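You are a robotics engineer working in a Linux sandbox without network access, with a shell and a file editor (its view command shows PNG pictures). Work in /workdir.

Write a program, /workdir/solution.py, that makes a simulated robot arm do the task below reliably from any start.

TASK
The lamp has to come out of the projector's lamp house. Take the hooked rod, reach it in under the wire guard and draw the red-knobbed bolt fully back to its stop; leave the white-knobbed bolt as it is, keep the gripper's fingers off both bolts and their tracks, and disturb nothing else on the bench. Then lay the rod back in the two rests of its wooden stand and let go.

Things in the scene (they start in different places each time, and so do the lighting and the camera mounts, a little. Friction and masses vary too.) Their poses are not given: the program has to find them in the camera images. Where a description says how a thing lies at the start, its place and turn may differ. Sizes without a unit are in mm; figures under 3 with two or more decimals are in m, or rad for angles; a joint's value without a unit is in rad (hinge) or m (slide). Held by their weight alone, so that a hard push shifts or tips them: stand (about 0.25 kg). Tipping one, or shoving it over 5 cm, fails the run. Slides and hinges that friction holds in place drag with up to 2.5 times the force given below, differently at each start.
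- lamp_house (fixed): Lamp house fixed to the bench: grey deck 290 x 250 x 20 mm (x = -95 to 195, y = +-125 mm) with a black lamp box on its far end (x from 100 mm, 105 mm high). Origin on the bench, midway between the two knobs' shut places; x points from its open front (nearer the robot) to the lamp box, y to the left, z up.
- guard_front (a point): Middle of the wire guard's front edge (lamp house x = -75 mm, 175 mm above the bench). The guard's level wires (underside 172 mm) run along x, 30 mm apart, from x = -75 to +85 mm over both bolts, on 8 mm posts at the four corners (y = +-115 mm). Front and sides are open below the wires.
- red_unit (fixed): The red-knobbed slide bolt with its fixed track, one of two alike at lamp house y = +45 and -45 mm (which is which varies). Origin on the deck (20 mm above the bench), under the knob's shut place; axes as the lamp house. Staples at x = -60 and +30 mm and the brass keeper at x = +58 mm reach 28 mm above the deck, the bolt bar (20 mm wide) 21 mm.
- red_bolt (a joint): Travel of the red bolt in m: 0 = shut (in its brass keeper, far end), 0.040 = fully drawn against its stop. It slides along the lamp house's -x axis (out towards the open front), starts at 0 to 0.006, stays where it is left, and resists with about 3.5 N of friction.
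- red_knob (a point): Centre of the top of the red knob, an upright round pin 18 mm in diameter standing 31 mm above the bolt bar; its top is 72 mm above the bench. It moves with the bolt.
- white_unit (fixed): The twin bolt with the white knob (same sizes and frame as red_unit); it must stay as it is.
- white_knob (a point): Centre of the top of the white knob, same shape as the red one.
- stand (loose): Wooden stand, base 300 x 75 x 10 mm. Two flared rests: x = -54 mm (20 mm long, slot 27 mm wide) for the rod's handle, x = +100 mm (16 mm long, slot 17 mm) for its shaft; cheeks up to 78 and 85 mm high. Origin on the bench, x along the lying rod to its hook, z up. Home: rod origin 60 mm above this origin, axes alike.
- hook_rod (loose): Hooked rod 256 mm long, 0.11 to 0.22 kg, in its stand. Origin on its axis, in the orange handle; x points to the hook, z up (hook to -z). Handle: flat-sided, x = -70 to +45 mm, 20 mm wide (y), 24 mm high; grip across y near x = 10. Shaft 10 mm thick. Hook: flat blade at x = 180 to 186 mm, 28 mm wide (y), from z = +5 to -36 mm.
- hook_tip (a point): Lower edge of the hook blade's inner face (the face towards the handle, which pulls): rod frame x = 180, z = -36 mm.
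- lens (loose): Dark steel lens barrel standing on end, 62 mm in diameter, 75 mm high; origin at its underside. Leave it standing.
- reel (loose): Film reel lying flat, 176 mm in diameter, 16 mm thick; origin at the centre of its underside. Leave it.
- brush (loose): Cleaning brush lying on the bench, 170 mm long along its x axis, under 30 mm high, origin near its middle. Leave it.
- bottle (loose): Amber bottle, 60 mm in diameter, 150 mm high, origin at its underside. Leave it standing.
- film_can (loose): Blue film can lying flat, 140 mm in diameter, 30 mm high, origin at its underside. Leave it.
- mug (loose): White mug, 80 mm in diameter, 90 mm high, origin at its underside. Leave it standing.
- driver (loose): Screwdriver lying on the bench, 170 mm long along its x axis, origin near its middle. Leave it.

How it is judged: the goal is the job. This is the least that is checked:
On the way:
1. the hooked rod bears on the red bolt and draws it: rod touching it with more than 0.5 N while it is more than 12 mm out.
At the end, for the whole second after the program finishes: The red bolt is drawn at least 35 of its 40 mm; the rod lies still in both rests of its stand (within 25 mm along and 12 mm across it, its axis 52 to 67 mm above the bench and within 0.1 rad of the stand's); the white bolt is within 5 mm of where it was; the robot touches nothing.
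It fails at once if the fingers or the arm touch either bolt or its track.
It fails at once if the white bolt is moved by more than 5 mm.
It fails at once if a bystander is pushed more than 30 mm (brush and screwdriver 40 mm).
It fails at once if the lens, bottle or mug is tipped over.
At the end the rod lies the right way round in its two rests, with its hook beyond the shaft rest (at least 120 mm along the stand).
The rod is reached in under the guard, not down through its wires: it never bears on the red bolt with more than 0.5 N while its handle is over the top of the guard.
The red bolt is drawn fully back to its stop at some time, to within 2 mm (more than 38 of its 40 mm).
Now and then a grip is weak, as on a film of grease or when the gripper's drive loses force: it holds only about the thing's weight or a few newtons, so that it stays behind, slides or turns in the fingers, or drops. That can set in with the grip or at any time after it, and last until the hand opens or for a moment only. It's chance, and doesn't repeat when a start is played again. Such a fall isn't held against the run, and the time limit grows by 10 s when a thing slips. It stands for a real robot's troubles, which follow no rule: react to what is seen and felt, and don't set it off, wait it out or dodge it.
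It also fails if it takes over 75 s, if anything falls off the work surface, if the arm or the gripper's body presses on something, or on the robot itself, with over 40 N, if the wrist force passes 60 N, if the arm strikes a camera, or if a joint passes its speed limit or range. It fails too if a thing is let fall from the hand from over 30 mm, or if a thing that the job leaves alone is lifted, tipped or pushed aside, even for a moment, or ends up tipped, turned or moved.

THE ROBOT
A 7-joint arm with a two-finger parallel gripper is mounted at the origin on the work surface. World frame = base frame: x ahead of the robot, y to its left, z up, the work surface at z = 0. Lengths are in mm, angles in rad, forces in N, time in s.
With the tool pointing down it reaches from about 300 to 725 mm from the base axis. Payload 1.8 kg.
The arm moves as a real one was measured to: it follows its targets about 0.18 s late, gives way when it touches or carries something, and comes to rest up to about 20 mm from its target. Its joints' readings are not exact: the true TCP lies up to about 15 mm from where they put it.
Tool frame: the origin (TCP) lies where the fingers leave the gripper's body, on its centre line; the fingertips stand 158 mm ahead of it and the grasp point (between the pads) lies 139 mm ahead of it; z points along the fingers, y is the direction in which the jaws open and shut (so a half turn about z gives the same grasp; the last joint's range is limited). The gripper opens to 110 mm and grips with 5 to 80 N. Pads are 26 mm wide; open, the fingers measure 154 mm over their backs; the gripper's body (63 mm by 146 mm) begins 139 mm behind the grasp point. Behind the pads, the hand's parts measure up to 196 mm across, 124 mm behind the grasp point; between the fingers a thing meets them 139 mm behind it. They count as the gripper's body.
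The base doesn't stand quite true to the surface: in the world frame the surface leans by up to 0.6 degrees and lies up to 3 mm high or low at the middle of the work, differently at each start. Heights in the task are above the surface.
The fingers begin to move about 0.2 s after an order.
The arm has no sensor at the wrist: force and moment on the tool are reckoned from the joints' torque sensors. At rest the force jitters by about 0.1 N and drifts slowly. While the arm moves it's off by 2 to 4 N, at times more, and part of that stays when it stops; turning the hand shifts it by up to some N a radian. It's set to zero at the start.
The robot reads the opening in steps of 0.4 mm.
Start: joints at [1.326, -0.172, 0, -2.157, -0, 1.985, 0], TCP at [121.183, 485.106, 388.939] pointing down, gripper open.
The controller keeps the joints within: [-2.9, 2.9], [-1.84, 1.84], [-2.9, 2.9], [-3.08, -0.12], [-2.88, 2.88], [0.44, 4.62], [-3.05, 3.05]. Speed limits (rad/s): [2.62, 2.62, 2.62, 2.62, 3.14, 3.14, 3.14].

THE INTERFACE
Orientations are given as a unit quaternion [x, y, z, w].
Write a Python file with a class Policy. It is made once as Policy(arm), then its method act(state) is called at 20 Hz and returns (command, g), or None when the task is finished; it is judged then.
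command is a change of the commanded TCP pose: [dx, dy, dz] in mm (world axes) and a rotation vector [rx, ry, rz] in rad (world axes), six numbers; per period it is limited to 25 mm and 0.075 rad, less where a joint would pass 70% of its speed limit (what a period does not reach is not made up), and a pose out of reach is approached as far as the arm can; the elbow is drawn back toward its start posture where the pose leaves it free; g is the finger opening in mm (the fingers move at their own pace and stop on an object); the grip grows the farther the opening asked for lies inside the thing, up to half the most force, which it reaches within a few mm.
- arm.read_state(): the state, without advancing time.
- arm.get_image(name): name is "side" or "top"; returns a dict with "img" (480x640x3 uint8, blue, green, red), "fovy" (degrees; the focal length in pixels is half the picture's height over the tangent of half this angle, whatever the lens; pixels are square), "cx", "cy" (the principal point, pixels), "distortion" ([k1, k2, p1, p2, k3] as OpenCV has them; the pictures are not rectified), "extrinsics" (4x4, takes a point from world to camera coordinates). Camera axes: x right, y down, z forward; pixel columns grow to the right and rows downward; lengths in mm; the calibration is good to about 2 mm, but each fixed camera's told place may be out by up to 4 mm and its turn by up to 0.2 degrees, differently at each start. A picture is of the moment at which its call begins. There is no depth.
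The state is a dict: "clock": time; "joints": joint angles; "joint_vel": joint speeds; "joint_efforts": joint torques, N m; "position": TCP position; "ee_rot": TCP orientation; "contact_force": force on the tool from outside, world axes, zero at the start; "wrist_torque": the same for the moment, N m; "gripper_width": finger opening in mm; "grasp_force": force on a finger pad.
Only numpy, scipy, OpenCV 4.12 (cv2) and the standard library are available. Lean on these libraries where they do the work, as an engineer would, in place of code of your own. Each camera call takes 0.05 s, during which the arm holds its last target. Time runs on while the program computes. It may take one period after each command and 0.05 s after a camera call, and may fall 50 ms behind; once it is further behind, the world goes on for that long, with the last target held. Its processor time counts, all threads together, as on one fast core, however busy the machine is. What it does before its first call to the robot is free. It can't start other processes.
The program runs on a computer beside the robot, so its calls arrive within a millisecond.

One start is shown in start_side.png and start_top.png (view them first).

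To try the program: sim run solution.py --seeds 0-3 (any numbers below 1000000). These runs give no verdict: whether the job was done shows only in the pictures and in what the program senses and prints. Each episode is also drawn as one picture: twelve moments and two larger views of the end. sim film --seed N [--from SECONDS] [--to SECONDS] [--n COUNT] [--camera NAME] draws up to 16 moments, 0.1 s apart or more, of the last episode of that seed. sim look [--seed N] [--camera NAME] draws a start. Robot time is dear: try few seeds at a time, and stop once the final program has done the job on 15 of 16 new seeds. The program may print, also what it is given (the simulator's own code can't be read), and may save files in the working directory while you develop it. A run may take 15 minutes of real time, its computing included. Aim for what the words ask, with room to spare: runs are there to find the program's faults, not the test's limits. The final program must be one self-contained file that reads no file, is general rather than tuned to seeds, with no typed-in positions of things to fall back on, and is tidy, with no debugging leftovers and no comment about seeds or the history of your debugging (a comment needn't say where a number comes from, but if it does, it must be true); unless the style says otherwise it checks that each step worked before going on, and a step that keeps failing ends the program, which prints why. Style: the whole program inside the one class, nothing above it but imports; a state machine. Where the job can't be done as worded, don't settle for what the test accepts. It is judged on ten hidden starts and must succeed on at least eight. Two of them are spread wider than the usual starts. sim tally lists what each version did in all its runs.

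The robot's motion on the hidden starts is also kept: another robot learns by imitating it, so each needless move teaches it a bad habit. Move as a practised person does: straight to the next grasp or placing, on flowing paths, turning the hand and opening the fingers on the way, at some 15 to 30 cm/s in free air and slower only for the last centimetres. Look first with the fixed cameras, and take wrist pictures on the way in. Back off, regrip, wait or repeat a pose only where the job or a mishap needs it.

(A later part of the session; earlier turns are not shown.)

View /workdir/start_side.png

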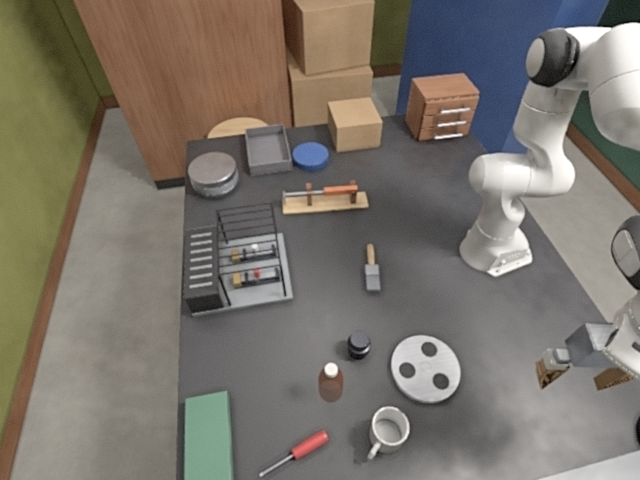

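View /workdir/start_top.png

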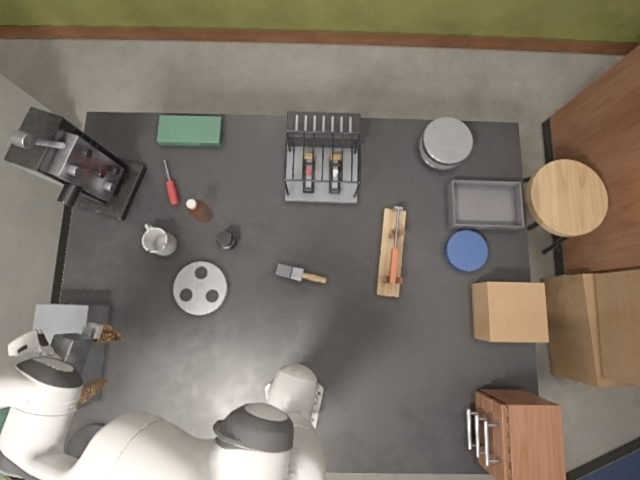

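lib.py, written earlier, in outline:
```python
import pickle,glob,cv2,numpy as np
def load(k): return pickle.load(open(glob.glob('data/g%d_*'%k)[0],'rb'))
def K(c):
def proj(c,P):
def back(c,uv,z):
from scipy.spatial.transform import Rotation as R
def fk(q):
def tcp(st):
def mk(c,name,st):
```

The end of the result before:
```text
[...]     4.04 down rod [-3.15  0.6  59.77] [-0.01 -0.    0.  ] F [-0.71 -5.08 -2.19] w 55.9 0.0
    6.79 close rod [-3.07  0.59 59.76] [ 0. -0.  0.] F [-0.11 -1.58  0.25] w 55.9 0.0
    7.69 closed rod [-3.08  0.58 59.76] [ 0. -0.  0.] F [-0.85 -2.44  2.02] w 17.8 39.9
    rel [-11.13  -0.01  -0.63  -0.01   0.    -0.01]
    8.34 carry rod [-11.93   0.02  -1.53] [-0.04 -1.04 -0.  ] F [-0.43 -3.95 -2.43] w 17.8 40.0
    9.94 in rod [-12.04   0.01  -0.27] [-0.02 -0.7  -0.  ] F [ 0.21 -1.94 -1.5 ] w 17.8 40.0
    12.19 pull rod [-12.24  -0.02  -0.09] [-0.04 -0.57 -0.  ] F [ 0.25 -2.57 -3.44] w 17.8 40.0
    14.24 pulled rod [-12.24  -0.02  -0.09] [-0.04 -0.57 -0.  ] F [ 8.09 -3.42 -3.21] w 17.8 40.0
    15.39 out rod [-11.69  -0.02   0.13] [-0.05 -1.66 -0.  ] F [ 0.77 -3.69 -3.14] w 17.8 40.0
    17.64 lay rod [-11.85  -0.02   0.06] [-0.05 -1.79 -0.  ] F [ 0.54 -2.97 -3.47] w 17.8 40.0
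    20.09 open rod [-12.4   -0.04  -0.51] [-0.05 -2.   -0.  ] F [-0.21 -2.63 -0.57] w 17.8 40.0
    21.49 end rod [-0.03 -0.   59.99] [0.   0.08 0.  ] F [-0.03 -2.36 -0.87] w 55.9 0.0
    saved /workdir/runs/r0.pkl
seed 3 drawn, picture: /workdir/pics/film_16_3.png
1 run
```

```bash
cd /workdir; cat > an.py <<'E'
from lib import *
import sys,importlib,solution
d=pickle.load(open('runs/r%s.pkl'%sys.argv[1],'rb'));P=solution.Policy(None);P.red_y=d['red_y']
t0,t1=(float(sys.argv[3]),float(sys.argv[4])) if len(sys.argv)>4 else (0,99)
if 'l' in sys.argv[2]:
  for l in d['L'][::int(sys.argv[5]) if len(sys.argv)>5 else 3]:
    st=l['st']
    if not t0<=st['clock']<=t1:continue
    P.x=l['x'];P.sensed=st;P.rod_place=l['place'];H=np.linalg.inv(P.frame_of('house'))
    h=P.pose(H@P.frame_of('rod')@P.frame(180,0,-36))
    print('%5.2f'%st['clock'],'hook',h[:3].round(1),'err',l['err'][:3].round(1),(l['err'][3:]*1e3).round(),'trim',l['trim'][:3].round(1),'mis',l['mis'][:3].round(1),'F',(H[:3,:3]@st['contact_force']).round(1),'M',st['wrist_torque'],'%.1f %.0f'%(st['gripper_width'],st['grasp_force']),int(l['cpu']*1000))
if 'f' in sys.argv[2]:
  for t,S in d['FU']:
    if t0<=t<=t1:print('%5.2f'%t,' | '.join('%.2f %s %.1f'%(a,None if b is None else b.round(1),c) for a,b,c in S))
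  print(d['L'][-1]['x'][:15],d['L'][-1]['x'][21:28]*1000,d['L'][-1]['x'][28:31])
if 'p' in sys.argv[2]:
  ims=[]
  for p in d['P']:
    if p['name']!='side' or not t0<=p['t']<=t1:continue
    P.x=p['x'];P.sensed=p['st'];P.rod_place=p['place'];u,v=P.project(p,P.frame_of('grip',joints=p['joints']),(50,0,0))[0].astype(int)
    im=cv2.getRectSubPix(p['img'],(130,90),(float(u),float(v)));cv2.putText(im,'%.1f'%p['t'],(1,10),0,.35,(0,255,255));ims.append(im)
  cv2.imwrite('a.png',tile(ims[::max(1,int(np.ceil(len(ims)/24)))],3))
E
python3 an.py 0 lfp
```

View /workdir/a.png

```text
 0.00 hook [   5.8 -345.8   23.9] err [0. 0. 0.] [0. 0. 0.] trim [0. 0. 0.] mis [0. 0. 0.] F [0. 0. 0.] M [-0.   -0.01 -0.01] 110.4 0 1972
 0.74 hook [   5.8 -345.8   23.9] err [-0.  0.  0.] [ 0. -0.  0.] trim [-0.  0.  0.] mis [0. 0. 0.] F [-0.2 -0.1  0.1] M [0.   0.01 0.01] 110.4 0 1
 0.89 hook [   5.8 -345.8   23.9] err [-0.1 -0.   0. ] [ 0. -0. -0.] trim [-0. -0.  0.] mis [0. 0. 0.] F [-0.6 -0.3 -0.3] M [-0.02  0.03  0.01] 100.9 0 4
 1.04 hook [   5.8 -345.8   23.9] err [-0.2 -1.3  1.1] [-0. -3. -1.] trim [-0.1 -0.3  0.2] mis [0. 0. 0.] F [-0.5 -0.2 -2. ] M [-0.02  0.09 -0.02] 59.7 0 3
 1.19 hook [   5.8 -345.8   23.9] err [ 0.6 -1.9  2.7] [-2. -8. -3.] trim [ 0.  -1.   1.1] mis [0. 0. 0.] F [-2.8 -0.5 -2.4] M [-0.01  0.28  0.03] 56.3 0 4
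 1.34 hook [   5.8 -345.8   23.9] err [-0.6 -1.3  1.8] [-2. -9. -2.] trim [-0.  -1.6  2. ] mis [0. 0. 0.] F [-1.1 -1.2 -1.7] M [-0.07  0.1  -0.01] 55.9 0 6
 1.49 hook [   5.8 -345.8   23.9] err [-3.3 -0.1 -1.4] [ 2. -1. -1.] trim [-0.9 -1.9  1.9] mis [0. 0. 0.] F [-0.1 -1.2 -2.2] M [-0.15  0.04 -0.02] 55.9 0 4
 1.64 hook [   5.8 -345.8   23.9] err [-3.6  1.5 -3. ] [ 7.  7. -1.] trim [-2.4 -1.5  0.8] mis [0. 0. 0.] F [-0.4 -0.1 -1.9] M [-0.08  0.06  0.03] 55.9 0 5
 1.79 hook [   5.8 -345.8   23.9] err [ 0.6  4.1 -0.5] [2. 1. 2.] trim [-2.8 -0.2  0.3] mis [0. 0. 0.] F [ 0.2 -2.2 -2.2] M [-0.23  0.07 -0.04] 55.9 0 0
 1.94 hook [   5.8 -345.8   23.9] err [3.7 2.5 1.7] [-9. -3.  2.] trim [-1.6  1.1  0.7] mis [0. 0. 0.] F [-0.1 -1.8 -1.9] M [-0.15  0.06 -0.05] 55.9 0 1
 2.09 hook [   5.8 -345.8   23.9] err [ 2.6 -0.3  1.7] [-10.  -0.   1.] trim [-0.4  1.3  1.4] mis [0. 0. 0.] F [-0.8 -1.4 -2.9] M [-0.15  0.14 -0.02] 55.9 0 2
 2.24 hook [   5.8 -345.8   23.9] err [ 0.1 -1.7  0.8] [-7.  2.  1.] trim [-0.1  0.8  1.9] mis [0. 0. 0.] F [-0.9  0.4 -1. ] M [0.   0.06 0.04] 55.9 0 0
 2.39 hook [   5.8 -345.8   23.9] err [ 0.9 -0.5  1.9] [-4.  0. -0.] trim [0.  0.4 2.4] mis [0. 0. 0.] F [-0.6 -2.6 -1.2] M [-0.21  0.03 -0.08] 55.9 0 5
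 2.59 hook [   5.7 -346.1   23.9] err [10.5 -0.7  2.8] [ -8.  -6. -10.] trim [2.9 0.5 3.6] mis [4.4 0.6 2.9] F [-0.4 -0.6 -2.8] M [-0.14  0.13  0.01] 55.9 0 3
 2.79 hook [   5.5 -346.3   23.8] err [10.5 -1.8 -2.6] [-5. -2. -8.] trim [ 7.6 -0.4  3.6] mis [6.1 0.1 3.9] F [ 1.9 -3.8 -0.8] M [-0.36 -0.13 -0.13] 55.9 0 2
 2.94 hook [   5.5 -346.3   23.8] err [ 7.9 -2.3 -2.8] [-4. -7. -7.] trim [11.  -1.3  2.3] mis [ 7.2 -0.6  4.4] F [ 0.2 -0.2 -2.4] M [-0.04  0.08 -0.03] 55.9 0 174
 3.14 hook [   5.5 -346.3   23.8] err [ 3.8 -3.7  1.1] [ -5. -12.  -5.] trim [12.8 -2.2  2.4] mis [ 8.  -1.5  4.8] F [ 0.3 -1.2 -1.6] M [-0.06  0.07 -0.08] 55.9 0 5
 3.34 hook [   5.6 -346.2   23.8] err [-0.2 -4.2  0.4] [-3. -3. -2.] trim [13.1 -3.8  2.8] mis [ 8.  -2.6  5. ] F [-1.  -1.7 -3.1] M [-0.16  0.23 -0.02] 55.9 0 1
 3.54 hook [   5.5 -346.2   23.8] err [-4.9 -2.9 -3.7] [ 3. 11.  2.] trim [12.1 -5.6  2.1] mis [ 7.5 -3.7  4.8] F [-0.6 -3.4 -1. ] M [-0.3   0.13 -0.1 ] 55.9 0 1
 3.69 hook [   5.6 -346.1   23.8] err [-9.6 -2.1 -5.1] [ 0. 22. 11.] trim [ 9.1 -6.6  0.2] mis [ 6.8 -4.7  4.7] F [-0.7 -2.1 -2.3] M [-0.04  0.26 -0.13] 55.9 0 72
 3.89 hook [   5.6 -346.1   23.8] err [-11.6   3.   -4.1] [-2. 24. 25.] trim [ 4.5 -5.3 -1.6] mis [ 6.  -5.6  4.7] F [ 0.6 -1.1 -0.8] M [-0.02  0.13 -0.07] 55.9 0 3
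 4.09 hook [   5.5 -346.3   23.8] err [-9.4  2.  -3.3] [ 3. 21. 11.] trim [ 0.5 -4.5 -3. ] mis [ 4.5 -6.8  3.8] F [-1.9 -3.8 -0. ] M [-0.27  0.26 -0.16] 55.9 0 110
 4.29 hook [   5.5 -346.3   23.8] err [-7.3 -0.7 -1.3] [ 2. 18.  7.] trim [-2.6 -4.6 -3.8] mis [ 2.9 -7.8  3.2] F [-0.8 -2.3 -1. ] M [-0.06  0.16 -0.11] 55.9 0 3
 4.49 hook [   5.4 -346.4   23.8] err [1.9 4.5 6.1] [ 5. -3.  7.] trim [-3.3 -3.6 -2.4] mis [ 1.9 -8.3  3.1] F [-0.6 -4.8  0.8] M [-0.48  0.07 -0.11] 55.9 0 1
 4.69 hook [   5.3 -346.4   23.8] err [10.7  3.2 13.3] [ 11. -36.  -4.] trim [-0.3 -2.2  1.8] mis [ 0.8 -9.   2.8] F [-0.7 -4.2 -2.3] M [-0.28  0.09 -0.13] 55.9 0 1
 4.84 hook [   5.3 -346.4   23.8] err [ 7.5  3.5 10.7] [ 13. -37.  -1.] trim [ 3.3 -0.8  6.3] mis [ 0.3 -9.4  2.6] F [-0.1 -2.2  0.3] M [-0.2  -0.05 -0.08] 55.9 0 81
 5.04 hook [   5.3 -346.4   23.8] err [ 1.8 -0.3  6.5] [  5. -24.   3.] trim [ 4.4 -0.5  9.5] mis [ 0.4 -9.5  2.6] F [ 1.2 -3.1 -1.9] M [-0.12 -0.03 -0.12] 55.9 0 2
 5.19 hook [   5.3 -346.4   23.8] err [-0.1 -1.4  2.9] [  0. -12.   1.] trim [ 4.5 -1.  11. ] mis [ 0.6 -9.5  2.6] F [-0.  -1.4 -2. ] M [-0.03  0.06 -0.05] 55.9 0 6
 5.34 hook [   5.3 -346.4   23.8] err [0.6 0.1 0.5] [-1. -4.  0.] trim [ 4.6 -1.2 11.6] mis [ 0.8 -9.4  2.6] F [-0.1 -3.  -2.2] M [-0.15  0.13 -0.11] 55.9 0 2
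 5.49 hook [   5.3 -346.4   23.8] err [ 0.8  1.4 -2. ] [ 0.  1. -0.] trim [ 4.9 -0.7 11.1] mis [ 0.9 -9.4  2.7] F [ 0.5 -3.9 -1.6] M [-0.21  0.06 -0.15] 55.9 0 1
 5.64 hook [   5.3 -346.4   23.8] err [-0.1  1.2 -3.5] [ 0.  4. -1.] trim [ 5.  -0.2  9.8] mis [ 1.1 -9.4  2.7] F [ 0.9 -3.5 -2.1] M [-0.17  0.06 -0.11] 55.9 0 3
 5.79 hook [   5.3 -346.4   23.8] err [-1.5  0.4 -4.3] [-0.  6. -1.] trim [4.6 0.  8.3] mis [ 1.2 -9.3  2.7] F [ 1.9 -3.2 -1.3] M [-0.17 -0.03 -0.11] 55.9 0 1
 5.94 hook [   5.3 -346.4   23.8] err [-2.8  0.3 -4.4] [-1.  7. -1.] trim [3.7 0.1 6.5] mis [ 1.3 -9.3  2.7] F [ 0.  -3.1 -2.8] M [-0.13  0.14 -0.11] 55.9 0 0
 6.09 hook [   5.3 -346.4   23.8] err [-3.4 -0.  -3.6] [-0.  9. -4.] trim [2.4 0.2 5. ] mis [ 1.4 -9.3  2.7] F [ 0.1 -1.5 -1.7] M [-0.05  0.1  -0.05] 55.9 0 1
 6.24 hook [   5.3 -346.4   23.8] err [-3.4 -0.4 -2.7] [ 2. 10. -8.] trim [1.1 0.1 3.9] mis [ 1.4 -9.4  2.7] F [-0.1 -1.9 -0.5] M [-0.12  0.1  -0.08] 55.9 0 4
 6.39 hook [   5.3 -346.4   23.8] err [-3.6 -1.  -1.8] [  2.  11. -12.] trim [-0.3 -0.2  3.1] mis [ 1.4 -9.4  2.7] F [ 0.4 -1.8 -0.9] M [-0.11  0.06 -0.05] 55.9 0 3
 6.54 hook [   5.3 -346.4   23.8] err [-2.8 -0.8 -1. ] [ -5.   9. -10.] trim [-1.5 -0.6  2.6] mis [ 1.4 -9.4  2.7] F [ 0.3 -1.7  0.2] M [-0.12  0.03 -0.08] 55.9 0 1
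 6.69 hook [   5.3 -346.4   23.8] err [-1.7 -0.2 -0. ] [-13.   5.  -7.] trim [-2.3 -0.7  2.4] mis [ 1.5 -9.4  2.7] F [-0.  -1.4  0.8] M [-0.12  0.01 -0.05] 55.9 0 3
 6.89 hook [   5.3 -346.3   23.8] err [-0.8  0.1  0.9] [-15.   2.  -5.] trim [-2.7 -0.7  2.5] mis [ 1.4 -9.7  2.8] F [-0.4 -1.7 -0.3] M [-0.12  0.08 -0.08] 55.9 0 1
 7.04 hook [   5.3 -346.3   23.8] err [-0.7  0.   1.2] [-12.   1.  -4.] trim [-2.7 -0.7  2.5] mis [ 1.3 -9.9  2.8] F [-0.8 -2.5 -0.1] M [-0.15  0.1  -0.13] 55.9 0 3
 7.19 hook [   5.3 -346.3   23.8] err [-0.8 -0.1  1.7] [-12.   1.  -4.] trim [-2.7 -0.7  2.5] mis [  1.3 -10.    2.8] F [-0.5 -2.6 -0.2] M [-0.15  0.06 -0.11] 29.9 0 5
 7.34 hook [   5.3 -346.3   23.8] err [-0.9 -0.1  1.8] [-12.   1.  -4.] trim [-2.7 -0.7  2.5] mis [  1.3 -10.1   2.8] F [-0.8 -2.4  2.3] M [-0.01  0.22 -0.12] 17.8 40 3
 7.49 hook [   5.3 -346.3   23.8] err [-0.9 -0.1  1.9] [-12.   1.  -4.] trim [-2.7 -0.7  2.5] mis [  1.3 -10.1   2.8] F [-0.9 -2.5  2. ] M [ 0.01  0.21 -0.12] 17.8 40 4
 7.64 hook [   5.3 -346.3   23.8] err [-0.9 -0.1  1.9] [-12.   1.  -4.] trim [-2.7 -0.7  2.5] mis [  1.3 -10.1   2.8] F [-0.9 -2.5  2. ] M [-0.03  0.23 -0.14] 17.8 40 1
 7.84 hook [   5.7 -344.4   24.6] err [-0.9 -0.1  1.8] [-10.   1.  -4.] trim [-3.  -0.8  3.3] mis [  1.2 -10.2   2.8] F [-0.2 -2.7  1.1] M [-0.09  0.05 -0.09] 17.8 40 0
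 7.99 hook [   5.5 -347.4   26. ] err [-1.1  1.   1.3] [1. 2. 1.] trim [-3.4 -0.6  3.9] mis [  1.1 -10.2   2.8] F [-1.8 -1.9 -3.9] M [-0.03  0.3  -0.1 ] 17.8 40 167
 8.19 hook [  10.7 -352.6   46.3] err [-5.6  4.2 -0.4] [10. 15. 10.] trim [-5.1  0.9  3.8] mis [  1.  -10.3   2.9] F [-0.4 -4.8 -6.1] M [-0.22  0.23 -0.19] 17.8 40 3
 8.39 hook [  13.6 -351.3   84.7] err [-7.1  3.7 -6.7] [ 7. 19.  4.] trim [-7.7  2.4  2.1] mis [  0.6 -10.4   2.8] F [ 0.5 -4.6 -3.2] M [-0.26  0.01 -0.17] 17.8 40 170
 8.59 hook [   5.5 -346.   103.5] err [ 0.8 -1.1 -4.2] [ 5.  9. -2.] trim [-8.4  2.6 -0.1] mis [  0.1 -10.6   2.7] F [ 0.9 -2.4 -3.2] M [-0.12  0.04 -0.06] 17.8 40 3
 8.79 hook [  -9.1 -330.7   96.6] err [ 4.4 -2.7  4.8] [ 4. -8. -6.] trim [-6.8  1.5  0.6] mis [ -0.2 -10.6   2.4] F [ 0.5 -4.  -3. ] M [-0.35 -0.19 -0.09] 17.8 40 5
 8.99 hook [ -33.2 -297.    91. ] err [ 2.  -1.2  9.2] [  4. -20. -10.] trim [-5.6  1.   3.8] mis [ -0.1 -10.6   2.2] F [ 0.2 -3.3 -4.2] M [-0.21 -0.05 -0.11] 17.8 40 4
 9.14 hook [ -49.9 -270.1   97.6] err [-1.3  0.1  4.5] [  2. -11.  -7.] trim [-5.8  0.9  6.2] mis [  0.2 -10.4   2. ] F [ 0.3 -4.1 -2.8] M [-0.3  -0.17 -0.11] 17.8 40 168
 9.34 hook [ -76.8 -232.4  106.4] err [-1.1  0.1 -2. ] [ 1.  2. -3.] trim [-6.5  0.9  5.9] mis [  0.6 -10.    1.9] F [-0.4 -4.4 -3.9] M [-0.33 -0.14 -0.14] 17.8 40 289
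 9.54 hook [-112.7 -191.   104. ] err [ 6.8 -3.6 -1.6] [ -0. -16. -10.] trim [-4.3 -0.4  5.1] mis [ 1.1 -9.6  1.6] F [ 0.3 -3.2 -1.6] M [-0.21 -0.18 -0.09] 17.8 40 4
 9.74 hook [-128.8 -157.3  100.9] err [ 8.7 -0.2  0.9] [  2. -16.   3.] trim [-1.1 -1.2  5.2] mis [ 1.8 -9.5  1.5] F [-0.5 -4.8 -2.4] M [-0.36 -0.14 -0.12] 17.8 40 2
 9.94 hook [-126.5 -112.9   98.2] err [7.7 1.8 1. ] [  4. -15.   7.] trim [ 2.3 -0.4  5.6] mis [ 2.6 -9.1  1.5] F [ 0.2 -2.  -1.5] M [-0.02 -0.31 -0.1 ] 17.8 40 6
10.14 hook [-119.5  -67.9   97.1] err [3.2 2.8 0. ] [  3. -13.   9.] trim [4.2 0.6 5.8] mis [ 3.6 -8.5  1.7] F [-0.9 -2.4 -2.9] M [-0.03 -0.12 -0.16] 17.8 40 3
10.34 hook [-102.9  -45.9  102.6] err [-5.1  0.4 -2.6] [-5. 13. 15.] trim [3.6 1.3 5.2] mis [ 4.4 -8.2  1.8] F [-1.7 -2.3 -3.1] M [ 0.   -0.08 -0.14] 17.8 40 4
10.49 hook [-87.2 -45.  106.8] err [-3.1  0.5 -5.4] [-7. 26. 15.] trim [2.  1.3 3.5] mis [ 4.9 -8.1  2. ] F [-2.2 -2.9 -1.8] M [-0.16  0.04 -0.1 ] 17.8 40 179
10.69 hook [-61.7 -46.4 105.1] err [-0.7  2.  -5.8] [-4. 22.  6.] trim [1.5 2.  1. ] mis [ 5.1 -8.2  2.2] F [-0.6 -3.9 -4.1] M [-0.23  0.04 -0.11] 17.8 40 1
10.89 hook [-32.2 -45.2  98. ] err [-2.6  0.5 -2. ] [ 0. 12. -6.] trim [ 0.7  2.5 -0.3] mis [ 5.3 -8.4  2.3] F [-0.5 -2.6 -3.2] M [-0.16 -0.1  -0.08] 17.8 40 2
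11.09 hook [ -2.9 -43.1  91.5] err [-4.3 -1.6  1.5] [ 1.  6. -9.] trim [-0.6  2.1 -0.2] mis [ 5.2 -8.6  2.4] F [ 0.9 -3.  -3.6] M [-0.23 -0.26 -0.1 ] 17.8 40 2
11.24 hook [ 13.5 -42.4  88.2] err [-2.4 -2.3  3.5] [ 0.  4. -7.] trim [-1.9  1.3  0.9] mis [ 5.2 -8.8  2.5] F [-0.5 -3.1 -3.8] M [-0.2  -0.17 -0.11] 17.8 40 6
11.44 hook [ 20.5 -42.2  84.5] err [-0.1 -2.7  6.2] [-1. -0. -4.] trim [-2.2  0.2  3. ] mis [ 4.9 -8.9  2.6] F [-0.5 -2.5 -4.3] M [-0.13 -0.15 -0.09] 17.8 40 0
11.64 hook [ 18.1 -42.4  79. ] err [ 1.6 -2.5  5. ] [-1. -9. -3.] trim [-1.9 -0.8  5.4] mis [ 4.7 -8.9  2.6] F [-0.5 -2.3 -2.9] M [-0.14 -0.15 -0.07] 17.8 40 3
11.79 hook [ 14.9 -42.6  68.9] err [ 3.8 -2.3  1.1] [ -1. -19.  -4.] trim [-0.6 -1.7  6.2] mis [ 4.5 -8.9  2.6] F [-0.7 -3.5 -3.1] M [-0.22 -0.14 -0.11] 17.8 40 153
11.99 hook [ 16.6 -44.2  56.7] err [ 2.  -1.  -0.3] [  0. -13.  -2.] trim [ 0.4 -2.2  6.2] mis [ 4.4 -8.9  2.5] F [ 0.6 -2.4 -4. ] M [-0.17 -0.24 -0.07] 17.8 40 5
12.14 hook [ 19.7 -45.   54.9] err [-0.7 -0.2 -0.5] [ 1. -6. -1.] trim [ 0.5 -2.4  6. ] mis [ 4.4 -8.8  2.5] F [ 0.1 -2.2 -4.4] M [-0.14 -0.19 -0.07] 17.8 40 4
12.29 hook [ 21.2 -45.1  55.7] err [-2.   0.  -0.7] [ 1. -2. -0.] trim [-0.2 -2.4  5.8] mis [ 4.4 -8.8  2.6] F [ 0.3 -2.7 -3.7] M [-0.16 -0.18 -0.08] 17.8 40 3
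12.44 hook [ 21.8 -45.1  56. ] err [-2.6  0.  -0.7] [ 1. -0.  0.] trim [-1.1 -2.4  5.5] mis [ 4.4 -8.7  2.6] F [ 0.1 -2.9 -3.2] M [-0.19 -0.21 -0.12] 17.8 40 6
12.59 hook [ 18.5 -45.8  54.9] err [-2.6  0.5  0.3] [ 2. -1.  1.] trim [-2.2 -2.3  5.5] mis [ 4.4 -8.7  2.6] F [ 1.5 -1.4 -4.4] M [-0.06 -0.27 -0.04] 17.8 40 7
12.74 hook [ 10.5 -48.   53.9] err [-1.8  1.8  1. ] [ 7. -3.  2.] trim [-3.  -1.8  5.8] mis [ 4.4 -8.6  2.6] F [-0.2 -3.2 -4.3] M [-0.19 -0.13 -0.11] 17.8 40 1
12.89 hook [  4.6 -49.6  56.1] err [-3.1  3.   0.1] [8. 4. 4.] trim [-3.7 -0.8  6. ] mis [ 4.4 -8.6  2.6] F [ 1.7 -1.7 -4.4] M [-0.11 -0.99 -0.06] 17.8 40 2
13.04 hook [  4.3 -49.5  61.6] err [-9.3  3.4 -2.5] [ 6. 21.  8.] trim [-6.5  0.5  5.4] mis [ 4.4 -8.4  2.6] F [ 5.5 -2.2 -5.7] M [-0.11 -1.98 -0.1 ] 17.8 40 4
13.19 hook [  3.7 -48.9  66. ] err [-15.6   3.2  -4.5] [ 3. 35. 11.] trim [-11.8   1.8   3.9] mis [ 4.4 -8.3  2.7] F [ 9.  -2.6 -5.6] M [-0.2  -3.02 -0.13] 17.8 40 4
13.34 hook [ -2.9 -48.6  65.9] err [-16.4   3.2  -4.5] [ 1. 34. 12.] trim [-18.3   3.    2. ] mis [ 4.4 -8.2  2.7] F [ 8.8 -2.4 -6. ] M [-0.17 -3.1  -0.14] 17.8 40 4
13.49 hook [-14.  -48.7  63.4] err [-13.2   3.5  -2.9] [-1. 28. 11.] trim [-23.9   4.4   0.7] mis [ 4.4 -8.1  2.7] F [ 9.8 -2.6 -4.2] M [-0.14 -3.26 -0.09] 17.8 40 3
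13.64 hook [-23.  -48.6  62. ] err [-10.4   3.5  -2.1] [-1. 24. 10.] trim [-25.    5.8  -0.2] mis [ 4.4 -8.   2.7] F [10.1 -2.1 -4.2] M [-0.16 -3.24 -0.11] 17.8 40 6
13.79 hook [-26.6 -48.3  61.9] err [-8.2  3.  -2.1] [ 1. 23.  9.] trim [-25.   7.  -1.] mis [ 4.4 -8.   2.7] F [ 7.8 -3.3 -2.7] M [-0.39 -3.07 -0.21] 17.8 40 4
13.94 hook [-26.8 -48.1  61.8] err [-8.   2.7 -2. ] [ 2. 23.  8.] trim [-25.    8.1  -1.8] mis [ 4.4 -7.9  2.6] F [ 7.9 -3.2 -2.8] M [-0.5  -2.97 -0.22] 17.8 40 3
14.09 hook [-26.8 -47.8  61.7] err [-8.   2.4 -2. ] [ 2. 23.  7.] trim [-25.    9.1  -2.5] mis [ 4.4 -7.9  2.6] F [ 8.2 -3.2 -3.5] M [-0.59 -3.07 -0.29] 17.8 40 1
14.24 hook [-25.7 -47.8  64. ] err [-8.   2.1 -2. ] [ 3. 23.  5.] trim [-25.    9.9  -3.3] mis [ 4.4 -7.9  2.6] F [ 8.1 -3.3 -3.2] M [-0.66 -3.04 -0.29] 17.8 40 178
14.44 hook [-25.9 -47.5  63.6] err [-7.9  1.7 -1.7] [ 4. 23.  4.] trim [-25.   10.7  -4. ] mis [ 4.4 -7.9  2.6] F [ 8.4 -4.2 -3.5] M [-0.75 -3.08 -0.35] 17.8 40 2
14.59 hook [-28.6 -46.5  61. ] err [-5.5  0.7 -0.4] [ 5. 15.  1.] trim [-25.   11.1  -4.4] mis [ 4.3 -7.9  2.5] F [ 6.3 -4.1 -2.8] M [-0.85 -3.07 -0.39] 17.8 40 4
14.74 hook [-29.8 -44.7  58.3] err [-1.1 -0.6  0.8] [ 3.  6. -2.] trim [-25.   11.1  -4.2] mis [ 4.4 -7.9  2.5] F [ 4.1 -3.3 -2.5] M [-0.57 -2.52 -0.25] 17.8 40 3
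14.89 hook [-29.8 -40.4  55.7] err [ 5.4 -3.7  1.8] [-5. -4. -5.] trim [-23.7  10.   -3.6] mis [ 4.4 -8.   2.4] F [ 4.8 -3.4 -2.5] M [-0.45 -2.31 -0.19] 17.8 40 3
15.04 hook [-29.4 -38.2  55.6] err [ 6.8 -5.2  1.3] [-8. -9. -6.] trim [-21.    8.1  -2.9] mis [ 4.4 -8.   2.3] F [ 2.4 -4.4 -4.8] M [-0.54 -1.7  -0.26] 17.8 40 4
15.19 hook [-27.9 -38.9  61.2] err [ 5.  -4.6  1. ] [ -7. -16.  -7.] trim [-18.8   6.2  -2.7] mis [ 4.4 -8.1  2.3] F [ 3.4 -3.1 -4.2] M [-0.23 -1.25 -0.09] 17.8 40 2
15.34 hook [-28.6 -39.8  70.8] err [ 5.1 -4.   3.9] [ -5. -26.  -9.] trim [-16.9   4.6  -1.5] mis [ 4.3 -8.3  2.3] F [ 1.6 -2.6 -3.1] M [-0.21 -0.46 -0.09] 17.8 40 2
15.54 hook [-35.  -41.2  81.3] err [10.9 -3.1  6.5] [ -2. -36. -10.] trim [-13.5   3.2   0.7] mis [ 4.2 -8.5  2.2] F [ 0.5 -3.2 -4.3] M [-0.22 -0.23 -0.09] 17.8 40 4
15.69 hook [-36.8 -42.4  85.6] err [11.5 -2.4  4.5] [  0. -33. -10.] trim [-9.   2.2  2.7] mis [ 4.1 -8.6  2.2] F [ 2.8 -2.2 -3.3] M [-0.16 -0.52 -0.06] 17.8 40 165
15.89 hook [-52.  -43.9  87.7] err [ 7.7 -1.5  3.8] [  3. -30. -10.] trim [-5.3  1.5  4.3] mis [ 4.  -8.6  2.2] F [ 1.4 -3.8 -3.4] M [-0.27 -0.42 -0.13] 17.8 40 8
16.09 hook [-81.3 -43.5  93.1] err [ 2.3 -1.9  2.2] [  3. -19. -11.] trim [-3.8  0.9  5.4] mis [ 4.1 -8.4  2.2] F [ 0.2 -3.4 -4.8] M [-0.24 -0.23 -0.09] 17.8 40 174
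16.29 hook [-109.   -42.4   98.7] err [ 0.7 -2.6 -0.2] [ -2. -10.  -7.] trim [-3.4 -0.2  5.6] mis [ 4.1 -8.2  2.2] F [-1.1 -1.9 -2.9] M [-0.08 -0.04 -0.09] 17.8 40 3
16.49 hook [-116.   -56.8  104.2] err [ 0.5 -5.2 -2.8] [-9.  3.  2.] trim [-3.2 -1.6  4.7] mis [ 4.2 -8.   2.3] F [-0.6 -1.1 -3.2] M [ 0.1  -0.07 -0.12] 17.8 40 1
16.64 hook [-120.5  -86.5  105.4] err [ 4.2 -8.5 -2.3] [-12.   3.   2.] trim [-2.1 -4.7  3.8] mis [ 4.  -8.   2.3] F [-2.  -0.7 -2.3] M [ 0.03 -0.01 -0.09] 17.8 40 174
16.84 hook [-116.8 -140.5  112. ] err [ 0.3 -3.7 -4.1] [-6. 21. -3.] trim [-1.4 -6.5  2.4] mis [ 3.4 -8.3  2.2] F [-0.3 -1.6 -3.2] M [-0.07 -0.06 -0.06] 17.8 40 3
17.04 hook [-104.3 -189.4  113.4] err [-3.2  3.6 -4.9] [ 3. 22.  1.] trim [-2.4 -5.9  0.5] mis [ 2.6 -8.8  2.3] F [-0.7 -2.7 -3.1] M [-0.2   0.02 -0.08] 17.8 40 5
17.24 hook [ -80.7 -229.3  108. ] err [-2.5  6.1 -3.1] [ 5.  9. 12.] trim [-3.5 -4.  -1. ] mis [ 2.  -9.1  2.2] F [-0.  -3.2 -3.1] M [-0.23 -0.19 -0.09] 17.8 40 4
17.39 hook [ -61.5 -255.3  102.4] err [-1.9  4.3  0. ] [ 3. -1. 15.] trim [-4.1 -2.  -1.4] mis [ 1.5 -9.6  2.2] F [-1.5 -1.3 -2.8] M [-0.03 -0.07 -0.07] 17.8 40 68
17.59 hook [ -33.8 -291.4   99. ] err [-2.1  3.3  2.2] [ 1. -2. 10.] trim [-5.1 -0.6 -0.7] mis [  0.9 -10.    2.4] F [ 0.5 -2.3 -3. ] M [-0.11 -0.17 -0.09] 17.8 40 4
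17.79 hook [  -8.3 -329.2   98. ] err [-0.6  4.2  3.2] [1. 4. 9.] trim [-5.8  1.   0.3] mis [  0.3 -10.5   2.5] F [ 0.7 -3.5 -2.5] M [-0.3  -0.25 -0.07] 17.8 40 1
17.94 hook [  -2.1 -344.9   90.2] err [5.5 1.6 8.5] [ 1. -2.  4.] trim [-4.5  2.   2.8] mis [ -0.2 -10.8   2.6] F [ 1.1 -3.7 -1.9] M [-0.36 -0.27 -0.08] 17.8 40 66
18.14 hook [  -7.  -345.2   72.7] err [12.3 -2.2 10.2] [  3. -31. -11.] trim [0.1 1.4 7.1] mis [ -0.4 -10.9   2.6] F [ 0.7 -4.7 -1.5] M [-0.33 -0.11 -0.12] 17.8 40 0
18.34 hook [   1.  -344.7   59.1] err [ 5.2 -2.5  4.6] [  0. -24.  -9.] trim [3.1 0.5 9.7] mis [ -0.5 -11.    2.6] F [ 1.7 -3.2 -2.9] M [-0.21 -0.14 -0.1 ] 17.8 40 4
18.49 hook [   7.3 -345.7   51.7] err [-0.1 -1.5  0.8] [ -1. -12.  -4.] trim [ 3.7 -0.3 10.4] mis [ -0.4 -10.9   2.6] F [ 0.1 -3.7 -4. ] M [-0.21 -0.01 -0.15] 17.8 40 6
18.64 hook [   9.3 -347.5   47.2] err [-1.5  0.2 -0.6] [-1. -4. -1.] trim [ 3.2 -0.5 10.3] mis [ -0.3 -10.9   2.7] F [ 1.1 -2.  -3.8] M [-0.09 -0.01 -0.05] 17.8 40 1
18.79 hook [   8.7 -348.2   42.6] err [-0.6  0.8 -2. ] [-1. -0.  0.] trim [ 2.8 -0.2  9.7] mis [ -0.2 -10.8   2.7] F [ 0.6 -2.  -3.1] M [-0.11  0.03 -0.05] 17.8 40 6
18.94 hook [   8.2 -347.4   36.1] err [-0.   0.1 -2.8] [-1.  1.  0.] trim [ 2.7 -0.   8.7] mis [ -0.1 -10.7   2.7] F [ 0.7 -2.8 -2.8] M [-0.15  0.02 -0.08] 17.8 40 4
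19.09 hook [   8.9 -346.5   29.7] err [-0.6 -0.5 -3.1] [-3.  3.  0.] trim [ 2.6 -0.2  7.5] mis [ -0.  -10.7   2.7] F [ 0.1 -2.7 -3.4] M [-0.12  0.06 -0.11] 17.8 40 2
19.24 hook [   9.8 -346.3   26.8] err [-1.3 -0.5 -2.2] [-3.  4. -0.] trim [ 2.2 -0.4  6.5] mis [  0.  -10.7   2.7] F [-1.  -3.4 -2.1] M [-0.19  0.1  -0.13] 17.8 40 4
19.39 hook [   9.7 -346.5   26.4] err [-1.1 -0.4 -1.7] [-2.  4. -1.] trim [ 1.7 -0.6  5.8] mis [  0.1 -10.6   2.7] F [-0.8 -3.8 -1.5] M [-0.25  0.08 -0.17] 17.8 40 4
19.54 hook [   9.5 -346.8   26.4] err [-1.  -0.3 -1.6] [-1.  5. -3.] trim [ 1.3 -0.7  5.2] mis [  0.1 -10.6   2.7] F [-0.7 -4.  -1.8] M [-0.25  0.09 -0.15] 17.8 40 2
19.69 hook [   9.5 -346.6   26.3] err [-1.  -0.5 -1.5] [-1.  5. -4.] trim [ 0.9 -0.8  4.6] mis [  0.1 -10.7   2.7] F [-0.3 -3.7 -1.7] M [-0.25  0.05 -0.14] 17.8 40 2
19.84 hook [   9.6 -346.1   25.8] err [-1.1 -0.9 -1. ] [-1.  5. -5.] trim [ 0.5 -1.1  4.1] mis [  0.1 -10.7   2.7] F [-0.2 -3.5 -1.5] M [-0.22  0.05 -0.15] 17.8 40 5
19.99 hook [   9.7 -345.8   25.5] err [-1.1 -1.2 -0.7] [-1.  5. -6.] trim [ 0.1 -1.6  3.8] mis [  0.1 -10.7   2.6] F [ 0.1 -2.6 -0.4] M [-0.18 -0.03 -0.1 ] 17.8 40 5
20.14 hook [   9.7 -345.8   25.5] err [-1.2 -1.2 -0.7] [-1.  5. -7.] trim [-0.1 -1.7  3.7] mis [  0.1 -10.7   2.6] F [-0.2 -2.7 -0.7] M [-0.21  0.01 -0.1 ] 17.8 40 3
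20.29 hook [   9.7 -345.8   25.6] err [-1.2 -1.2 -0.7] [-0.  5. -8.] trim [-0.1 -1.7  3.7] mis [  0.1 -10.7   2.6] F [-0.6 -3.  -0.7] M [-0.23  0.04 -0.13] 17.8 40 2
20.44 hook [  10.3 -345.5   25.8] err [-1.7 -1.4 -0.7] [-1.  7. -8.] trim [-0.1 -1.7  3.7] mis [  0.  -10.7   2.6] F [-0.7 -2.3 -0.7] M [-0.16  0.08 -0.1 ] 51.4 0 1
20.59 hook [   8.3 -347.3   24. ] err [-1.9 -1.6 -0.7] [-1.  7. -9.] trim [-0.3 -1.9  3.7] mis [  0.  -10.7   2.6] F [-0.4 -2.4 -1. ] M [-0.15  0.05 -0.11] 55.9 0 7
20.74 hook [   8.3 -347.3   24. ] err [-1.7 -1.4 -0.6] [-2.  7. -8.] trim [-1.  -2.5  3.4] mis [  0.1 -10.7   2.6] F [-0.8 -2.5 -0.5] M [-0.14  0.06 -0.09] 55.9 0 2
20.89 hook [   8.3 -347.3   24. ] err [-2.   0.7 -1.2] [-6.  8. -3.] trim [-1.7 -2.7  3.1] mis [  0.1 -10.7   2.6] F [ 0.4 -2.5 -3.2] M [-0.08  0.1  -0.1 ] 55.9 0 5
21.04 hook [   8.3 -347.3   24. ] err [-6.3  5.8 -3.2] [ 2. 18.  8.] trim [-3.6 -1.   2.1] mis [  0.  -10.7   2.7] F [-0.3 -2.6 -2.3] M [-0.15  0.06 -0.11] 55.9 0 4
21.19 hook [   8.3 -347.3   24. ] err [-7.9  6.8 -6.1] [ 6. 17.  8.] trim [-6.5  1.7  0.1] mis [ -0.2 -10.7   2.8] F [ 0.3 -2.7 -1.4] M [-0.14  0.05 -0.1 ] 55.9 0 1
21.34 hook [   8.3 -347.3   24. ] err [-5.2  4.1 -8. ] [ 4. 13.  4.] trim [-9.1  3.7 -2.9] mis [ -0.4 -10.9   2.8] F [ 0.9 -3.2 -1.5] M [-0.15  0.02 -0.09] 55.9 0 4
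21.49 hook [   8.2 -347.3   23.8] err [-1.2  1.1 -5.6] [3. 7. 1.] trim [-9.6  4.2 -4.6] mis [ -0.6 -10.9   2.8] F [ 0.  -2.4 -0.8] M [-0.09  0.08 -0.09] 55.9 0 100
 0.00 0.93 [0.6 0.1] 0.0 | 0.72 [ 0.7 -0.2] 0.3 | 0.71 [ 0.5 -0.1] 0.1 | 0.79 [-0.7 -1.1] 0.0 | 0.66 [ 0.6 -0.4] 0.5 | 0.79 [-0.3 -0.5] 0.1 | 0.56 [ 0.2 -0.2] 0.2 | 0.93 [ 0.5 -0.4] 0.2 | 0.69 [ 0.4 -0.8] 0.6 | 0.69 [ 0.5 -0.4] 0.2 | 0.77 [-0.5  1.3] 1.6 | 0.58 [-0.2  0.2] 0.1 | 0.79 [0.4 1.3] 1.8 | 0.60 [0.4 0.4] 0.1
 0.00 0.95 [-0.   0.1] 0.0 | 0.72 [-0.  -0.1] 0.2 | 0.71 [-0.2  0. ] 0.1 | 0.80 [ 0.  -0.1] 0.0 | 0.69 [0.1 0.2] 0.4 | 0.79 [0.1 0.1] 0.3 | 0.58 [0.  0.2] 0.1 | 0.94 [0.1 0. ] 0.3 | 0.69 [-0.1 -0.3] 0.6 | 0.68 [ 0.1 -0.2] 0.1 | 0.77 [-0.1  0. ] 1.5 | 0.59 [-0.1 -0.1] 0.1 | 0.80 [0.2 0.3] 2.1 | 0.61 [ 0.3 -0.1] 0.2
 0.00 0.95 [-0.   0.1] 0.0 | 0.72 [ 0.  -0.1] 0.2 | 0.72 [-0.2 -0. ] 0.2 | 0.80 [ 0.  -0.1] 0.0 | 0.68 [-0.   0.1] 0.3 | 0.79 [0.1 0. ] 0.3 | 0.57 [-0.   0.1] 0.1 | 0.94 [0. 0.] 0.3 | 0.68 [-0.1 -0.2] 0.6 | 0.68 [ 0.1 -0.1] 0.1 | 0.77 [-0. -0.] 1.4 | 0.59 [-0.1 -0. ] 0.1 | 0.80 [0.1 0.3] 2.1 | 0.61 [ 0.3 -0.1] 0.3
 2.44 0.63 [0.9 2. ] 0.7 | 0.56 [ 4.  -0.7] 12.9
 2.69 0.85 [-0.8 -2. ] 3.4
 2.94 0.52 [-1.  -0.1] 3.0 | 0.64 [ 1.  -0.1] 5.5
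 3.19 0.81 [ 0.  -0.3] 0.3
 3.44 0.56 [-0.7 -1.1] 6.7 | 0.65 [-0.4 -0.7] 0.7
 3.69 0.71 [ 0.2 -0.2] 0.3
 3.94 0.67 [ 0.5 -1.2] 7.4 | 0.65 [-0.8 -0.6] 4.0
 4.09 0.70 [ 0.7 -0.7] 4.9 | 0.75 [-0.7 -0.2] 4.3
 4.34 0.86 [-0.3  0.3] 0.6
 4.59 0.76 [ 0.1 -0.1] 0.2 | 0.74 [-1.1  0.3] 9.1
 4.84 0.87 [-0.1  0.1] 0.1
 6.79 0.81 [0.2 0.2] 0.5 | 0.68 [-0.6  0.8] 6.2
 7.74 0.79 [ 0.2 -0. ] 0.2 | 0.69 [0.1 0.5] 0.6 | 0.59 [ 0.1 -0.2] 0.7 | 0.70 [-0.3 -0. ] 0.8
 7.99 0.80 [0.  0.1] 0.0 | 0.68 [0.1 0.4] 0.9 | 0.60 [0.1 0.1] 0.0 | 0.68 [-0.1  0.1] 0.1
 8.24 0.81 [ 0.1 -0.1] 0.1 | 0.69 [ 0.1 -0.3] 0.5 | 0.75 [-0.1 -0.3] 0.6 | 0.66 [-0.4 -0.3] 1.4
 8.39 0.78 [ 0.1 -0.1] 0.2 | 0.72 [ 0.  -0.2] 0.2 | 0.74 [-0.1 -0.2] 0.3 | 0.72 [-0.5  0. ] 2.0
 8.64 0.80 [ 0.1 -0.1] 0.2 | 0.72 [ 0.1 -0.2] 0.3 | 0.73 [-0.2 -0.1] 0.2 | 0.69 [-0.6 -0.1] 2.6
 8.89 0.79 [0.1 0. ] 0.0 | 0.72 [0.2 0.1] 0.2 | 0.75 [ 0.1 -0. ] 0.0 | 0.69 [-0.2  0.2] 0.6
 9.14 0.77 [0.1 0. ] 0.1 | 0.73 [-0.2 -0.3] 0.7 | 0.72 [-0.3  0.1] 0.2 | 0.67 [-0.5 -0.1] 1.4
 9.34 0.79 [0.2 0.1] 0.3 | 0.72 [-0.1 -0.2] 0.3 | 0.64 [-0.3  0.2] 0.5 | 0.62 [-0.1 -0.1] 0.3
 9.59 0.82 [-0.3  0.3] 0.8
 9.84 0.72 [-0.   0.3] 0.5 | 0.77 [-0.2 -0.1] 0.4 | 0.70 [-0.2 -0.1] 0.2 | 0.66 [-0.1 -0. ] 0.1
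 9.99 0.73 [-0.1  0.4] 1.4 | 0.77 [-0.2 -0.1] 0.3 | 0.83 [-0.2 -0.1] 0.3 | 0.69 [ 0.2 -0. ] 0.3
10.24 0.81 [-0.2  0.3] 0.7
10.49 0.70 [-0.2  0.3] 0.8 | 0.78 [-0.2 -0.1] 0.2 | 0.78 [ 0.3 -0.1] 0.4 | 0.64 [ 0.3 -0. ] 0.7
10.74 0.83 [0. 0.] 0.0
10.99 0.73 [-0.6  0.2] 2.2 | 0.78 [-0.2  0.1] 0.0 | 0.75 [0.1 0.1] 0.3 | 0.66 [-0.2  0. ] 0.1
11.29 0.74 [-0.4  0.1] 1.1 | 0.77 [-0.1  0.1] 0.1 | 0.64 [-0.1 -0.1] 0.1 | 0.65 [-0.8  0.2] 1.8
11.54 0.75 [-0.1  0. ] 0.2 | 0.75 [0. 0.] 0.0 | 0.56 [ 0.1 -0. ] 0.0 | 0.62 [-0.7  0.1] 1.8
11.79 0.74 [-0.1 -0. ] 0.1 | 0.78 [-0.1  0.1] 0.1 | 0.71 [0.1 0.3] 0.8 | 0.69 [-0.5  0.2] 1.3
14.24 0.74 [ 0.1 -0. ] 0.1 | 0.76 [-0.2  0.1] 0.5 | 0.71 [-0.8 -0.7] 6.5 | 0.64 [-0.1 -0.1] 0.1
15.44 0.77 [ 0.1 -0. ] 0.1 | 0.77 [0.2 0. ] 0.1 | 0.70 [0.  0.1] 0.1 | 0.64 [-0.5  0.2] 1.3
15.69 0.76 [ 0.1 -0. ] 0.0 | 0.78 [0.1 0. ] 0.0 | 0.66 [ 0.2 -0.2] 0.4 | 0.66 [-0.1  0.1] 0.1
15.94 0.72 [ 0. -0.] 0.0 | 0.77 [0.1 0. ] 0.0 | 0.79 [ 0.1 -0.1] 0.1 | 0.65 [ 0.2 -0. ] 0.2
16.09 0.73 [0.2 0. ] 0.2 | 0.76 [ 0. -0.] 0.0 | 0.82 [-0.1 -0. ] 0.1 | 0.62 [ 0.4 -0.1] 0.7
16.34 0.77 [0.  0.3] 0.7
16.64 0.75 [ 0.1 -0.1] 0.1 | 0.77 [ 0.1 -0.1] 0.1 | 0.85 [ 0.  -0.1] 0.1 | 0.68 [ 0.4 -0.3] 1.4
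16.89 0.82 [-0.  0.] 0.0
17.14 0.74 [ 0.1 -0.3] 0.7 | 0.74 [ 0.3 -0.1] 0.2 | 0.65 [0.1 0.1] 0.2 | 0.65 [-0.1 -0.2] 0.3
17.39 0.85 [-0.2  0.2] 0.5
17.69 0.77 [-0.1 -0.3] 0.7 | 0.73 [0.2 0.2] 0.7 | 0.75 [0. 0.] 0.0 | 0.69 [-0.2  0.2] 0.7
17.94 0.87 [0.2 0.1] 0.3
18.19 0.77 [-0.  -0.1] 0.1 | 0.72 [0.2 0.2] 0.6 | 0.72 [0.1 0. ] 0.0 | 0.67 [-0.5  0.2] 2.0
21.49 0.77 [ 0.3 -0.3] 1.2 | 0.81 [-0.3  0. ] 1.1
[-0.03 -0.23 -0.33  0.    0.    0.    1.22  1.76  0.78  0.   -0.    0.   -2.54 -0.    0.01] [  2.65   2.18   6.19  -4.07  19.53 -12.25  -1.23] [ 0.2  -0.13  1.54]
```

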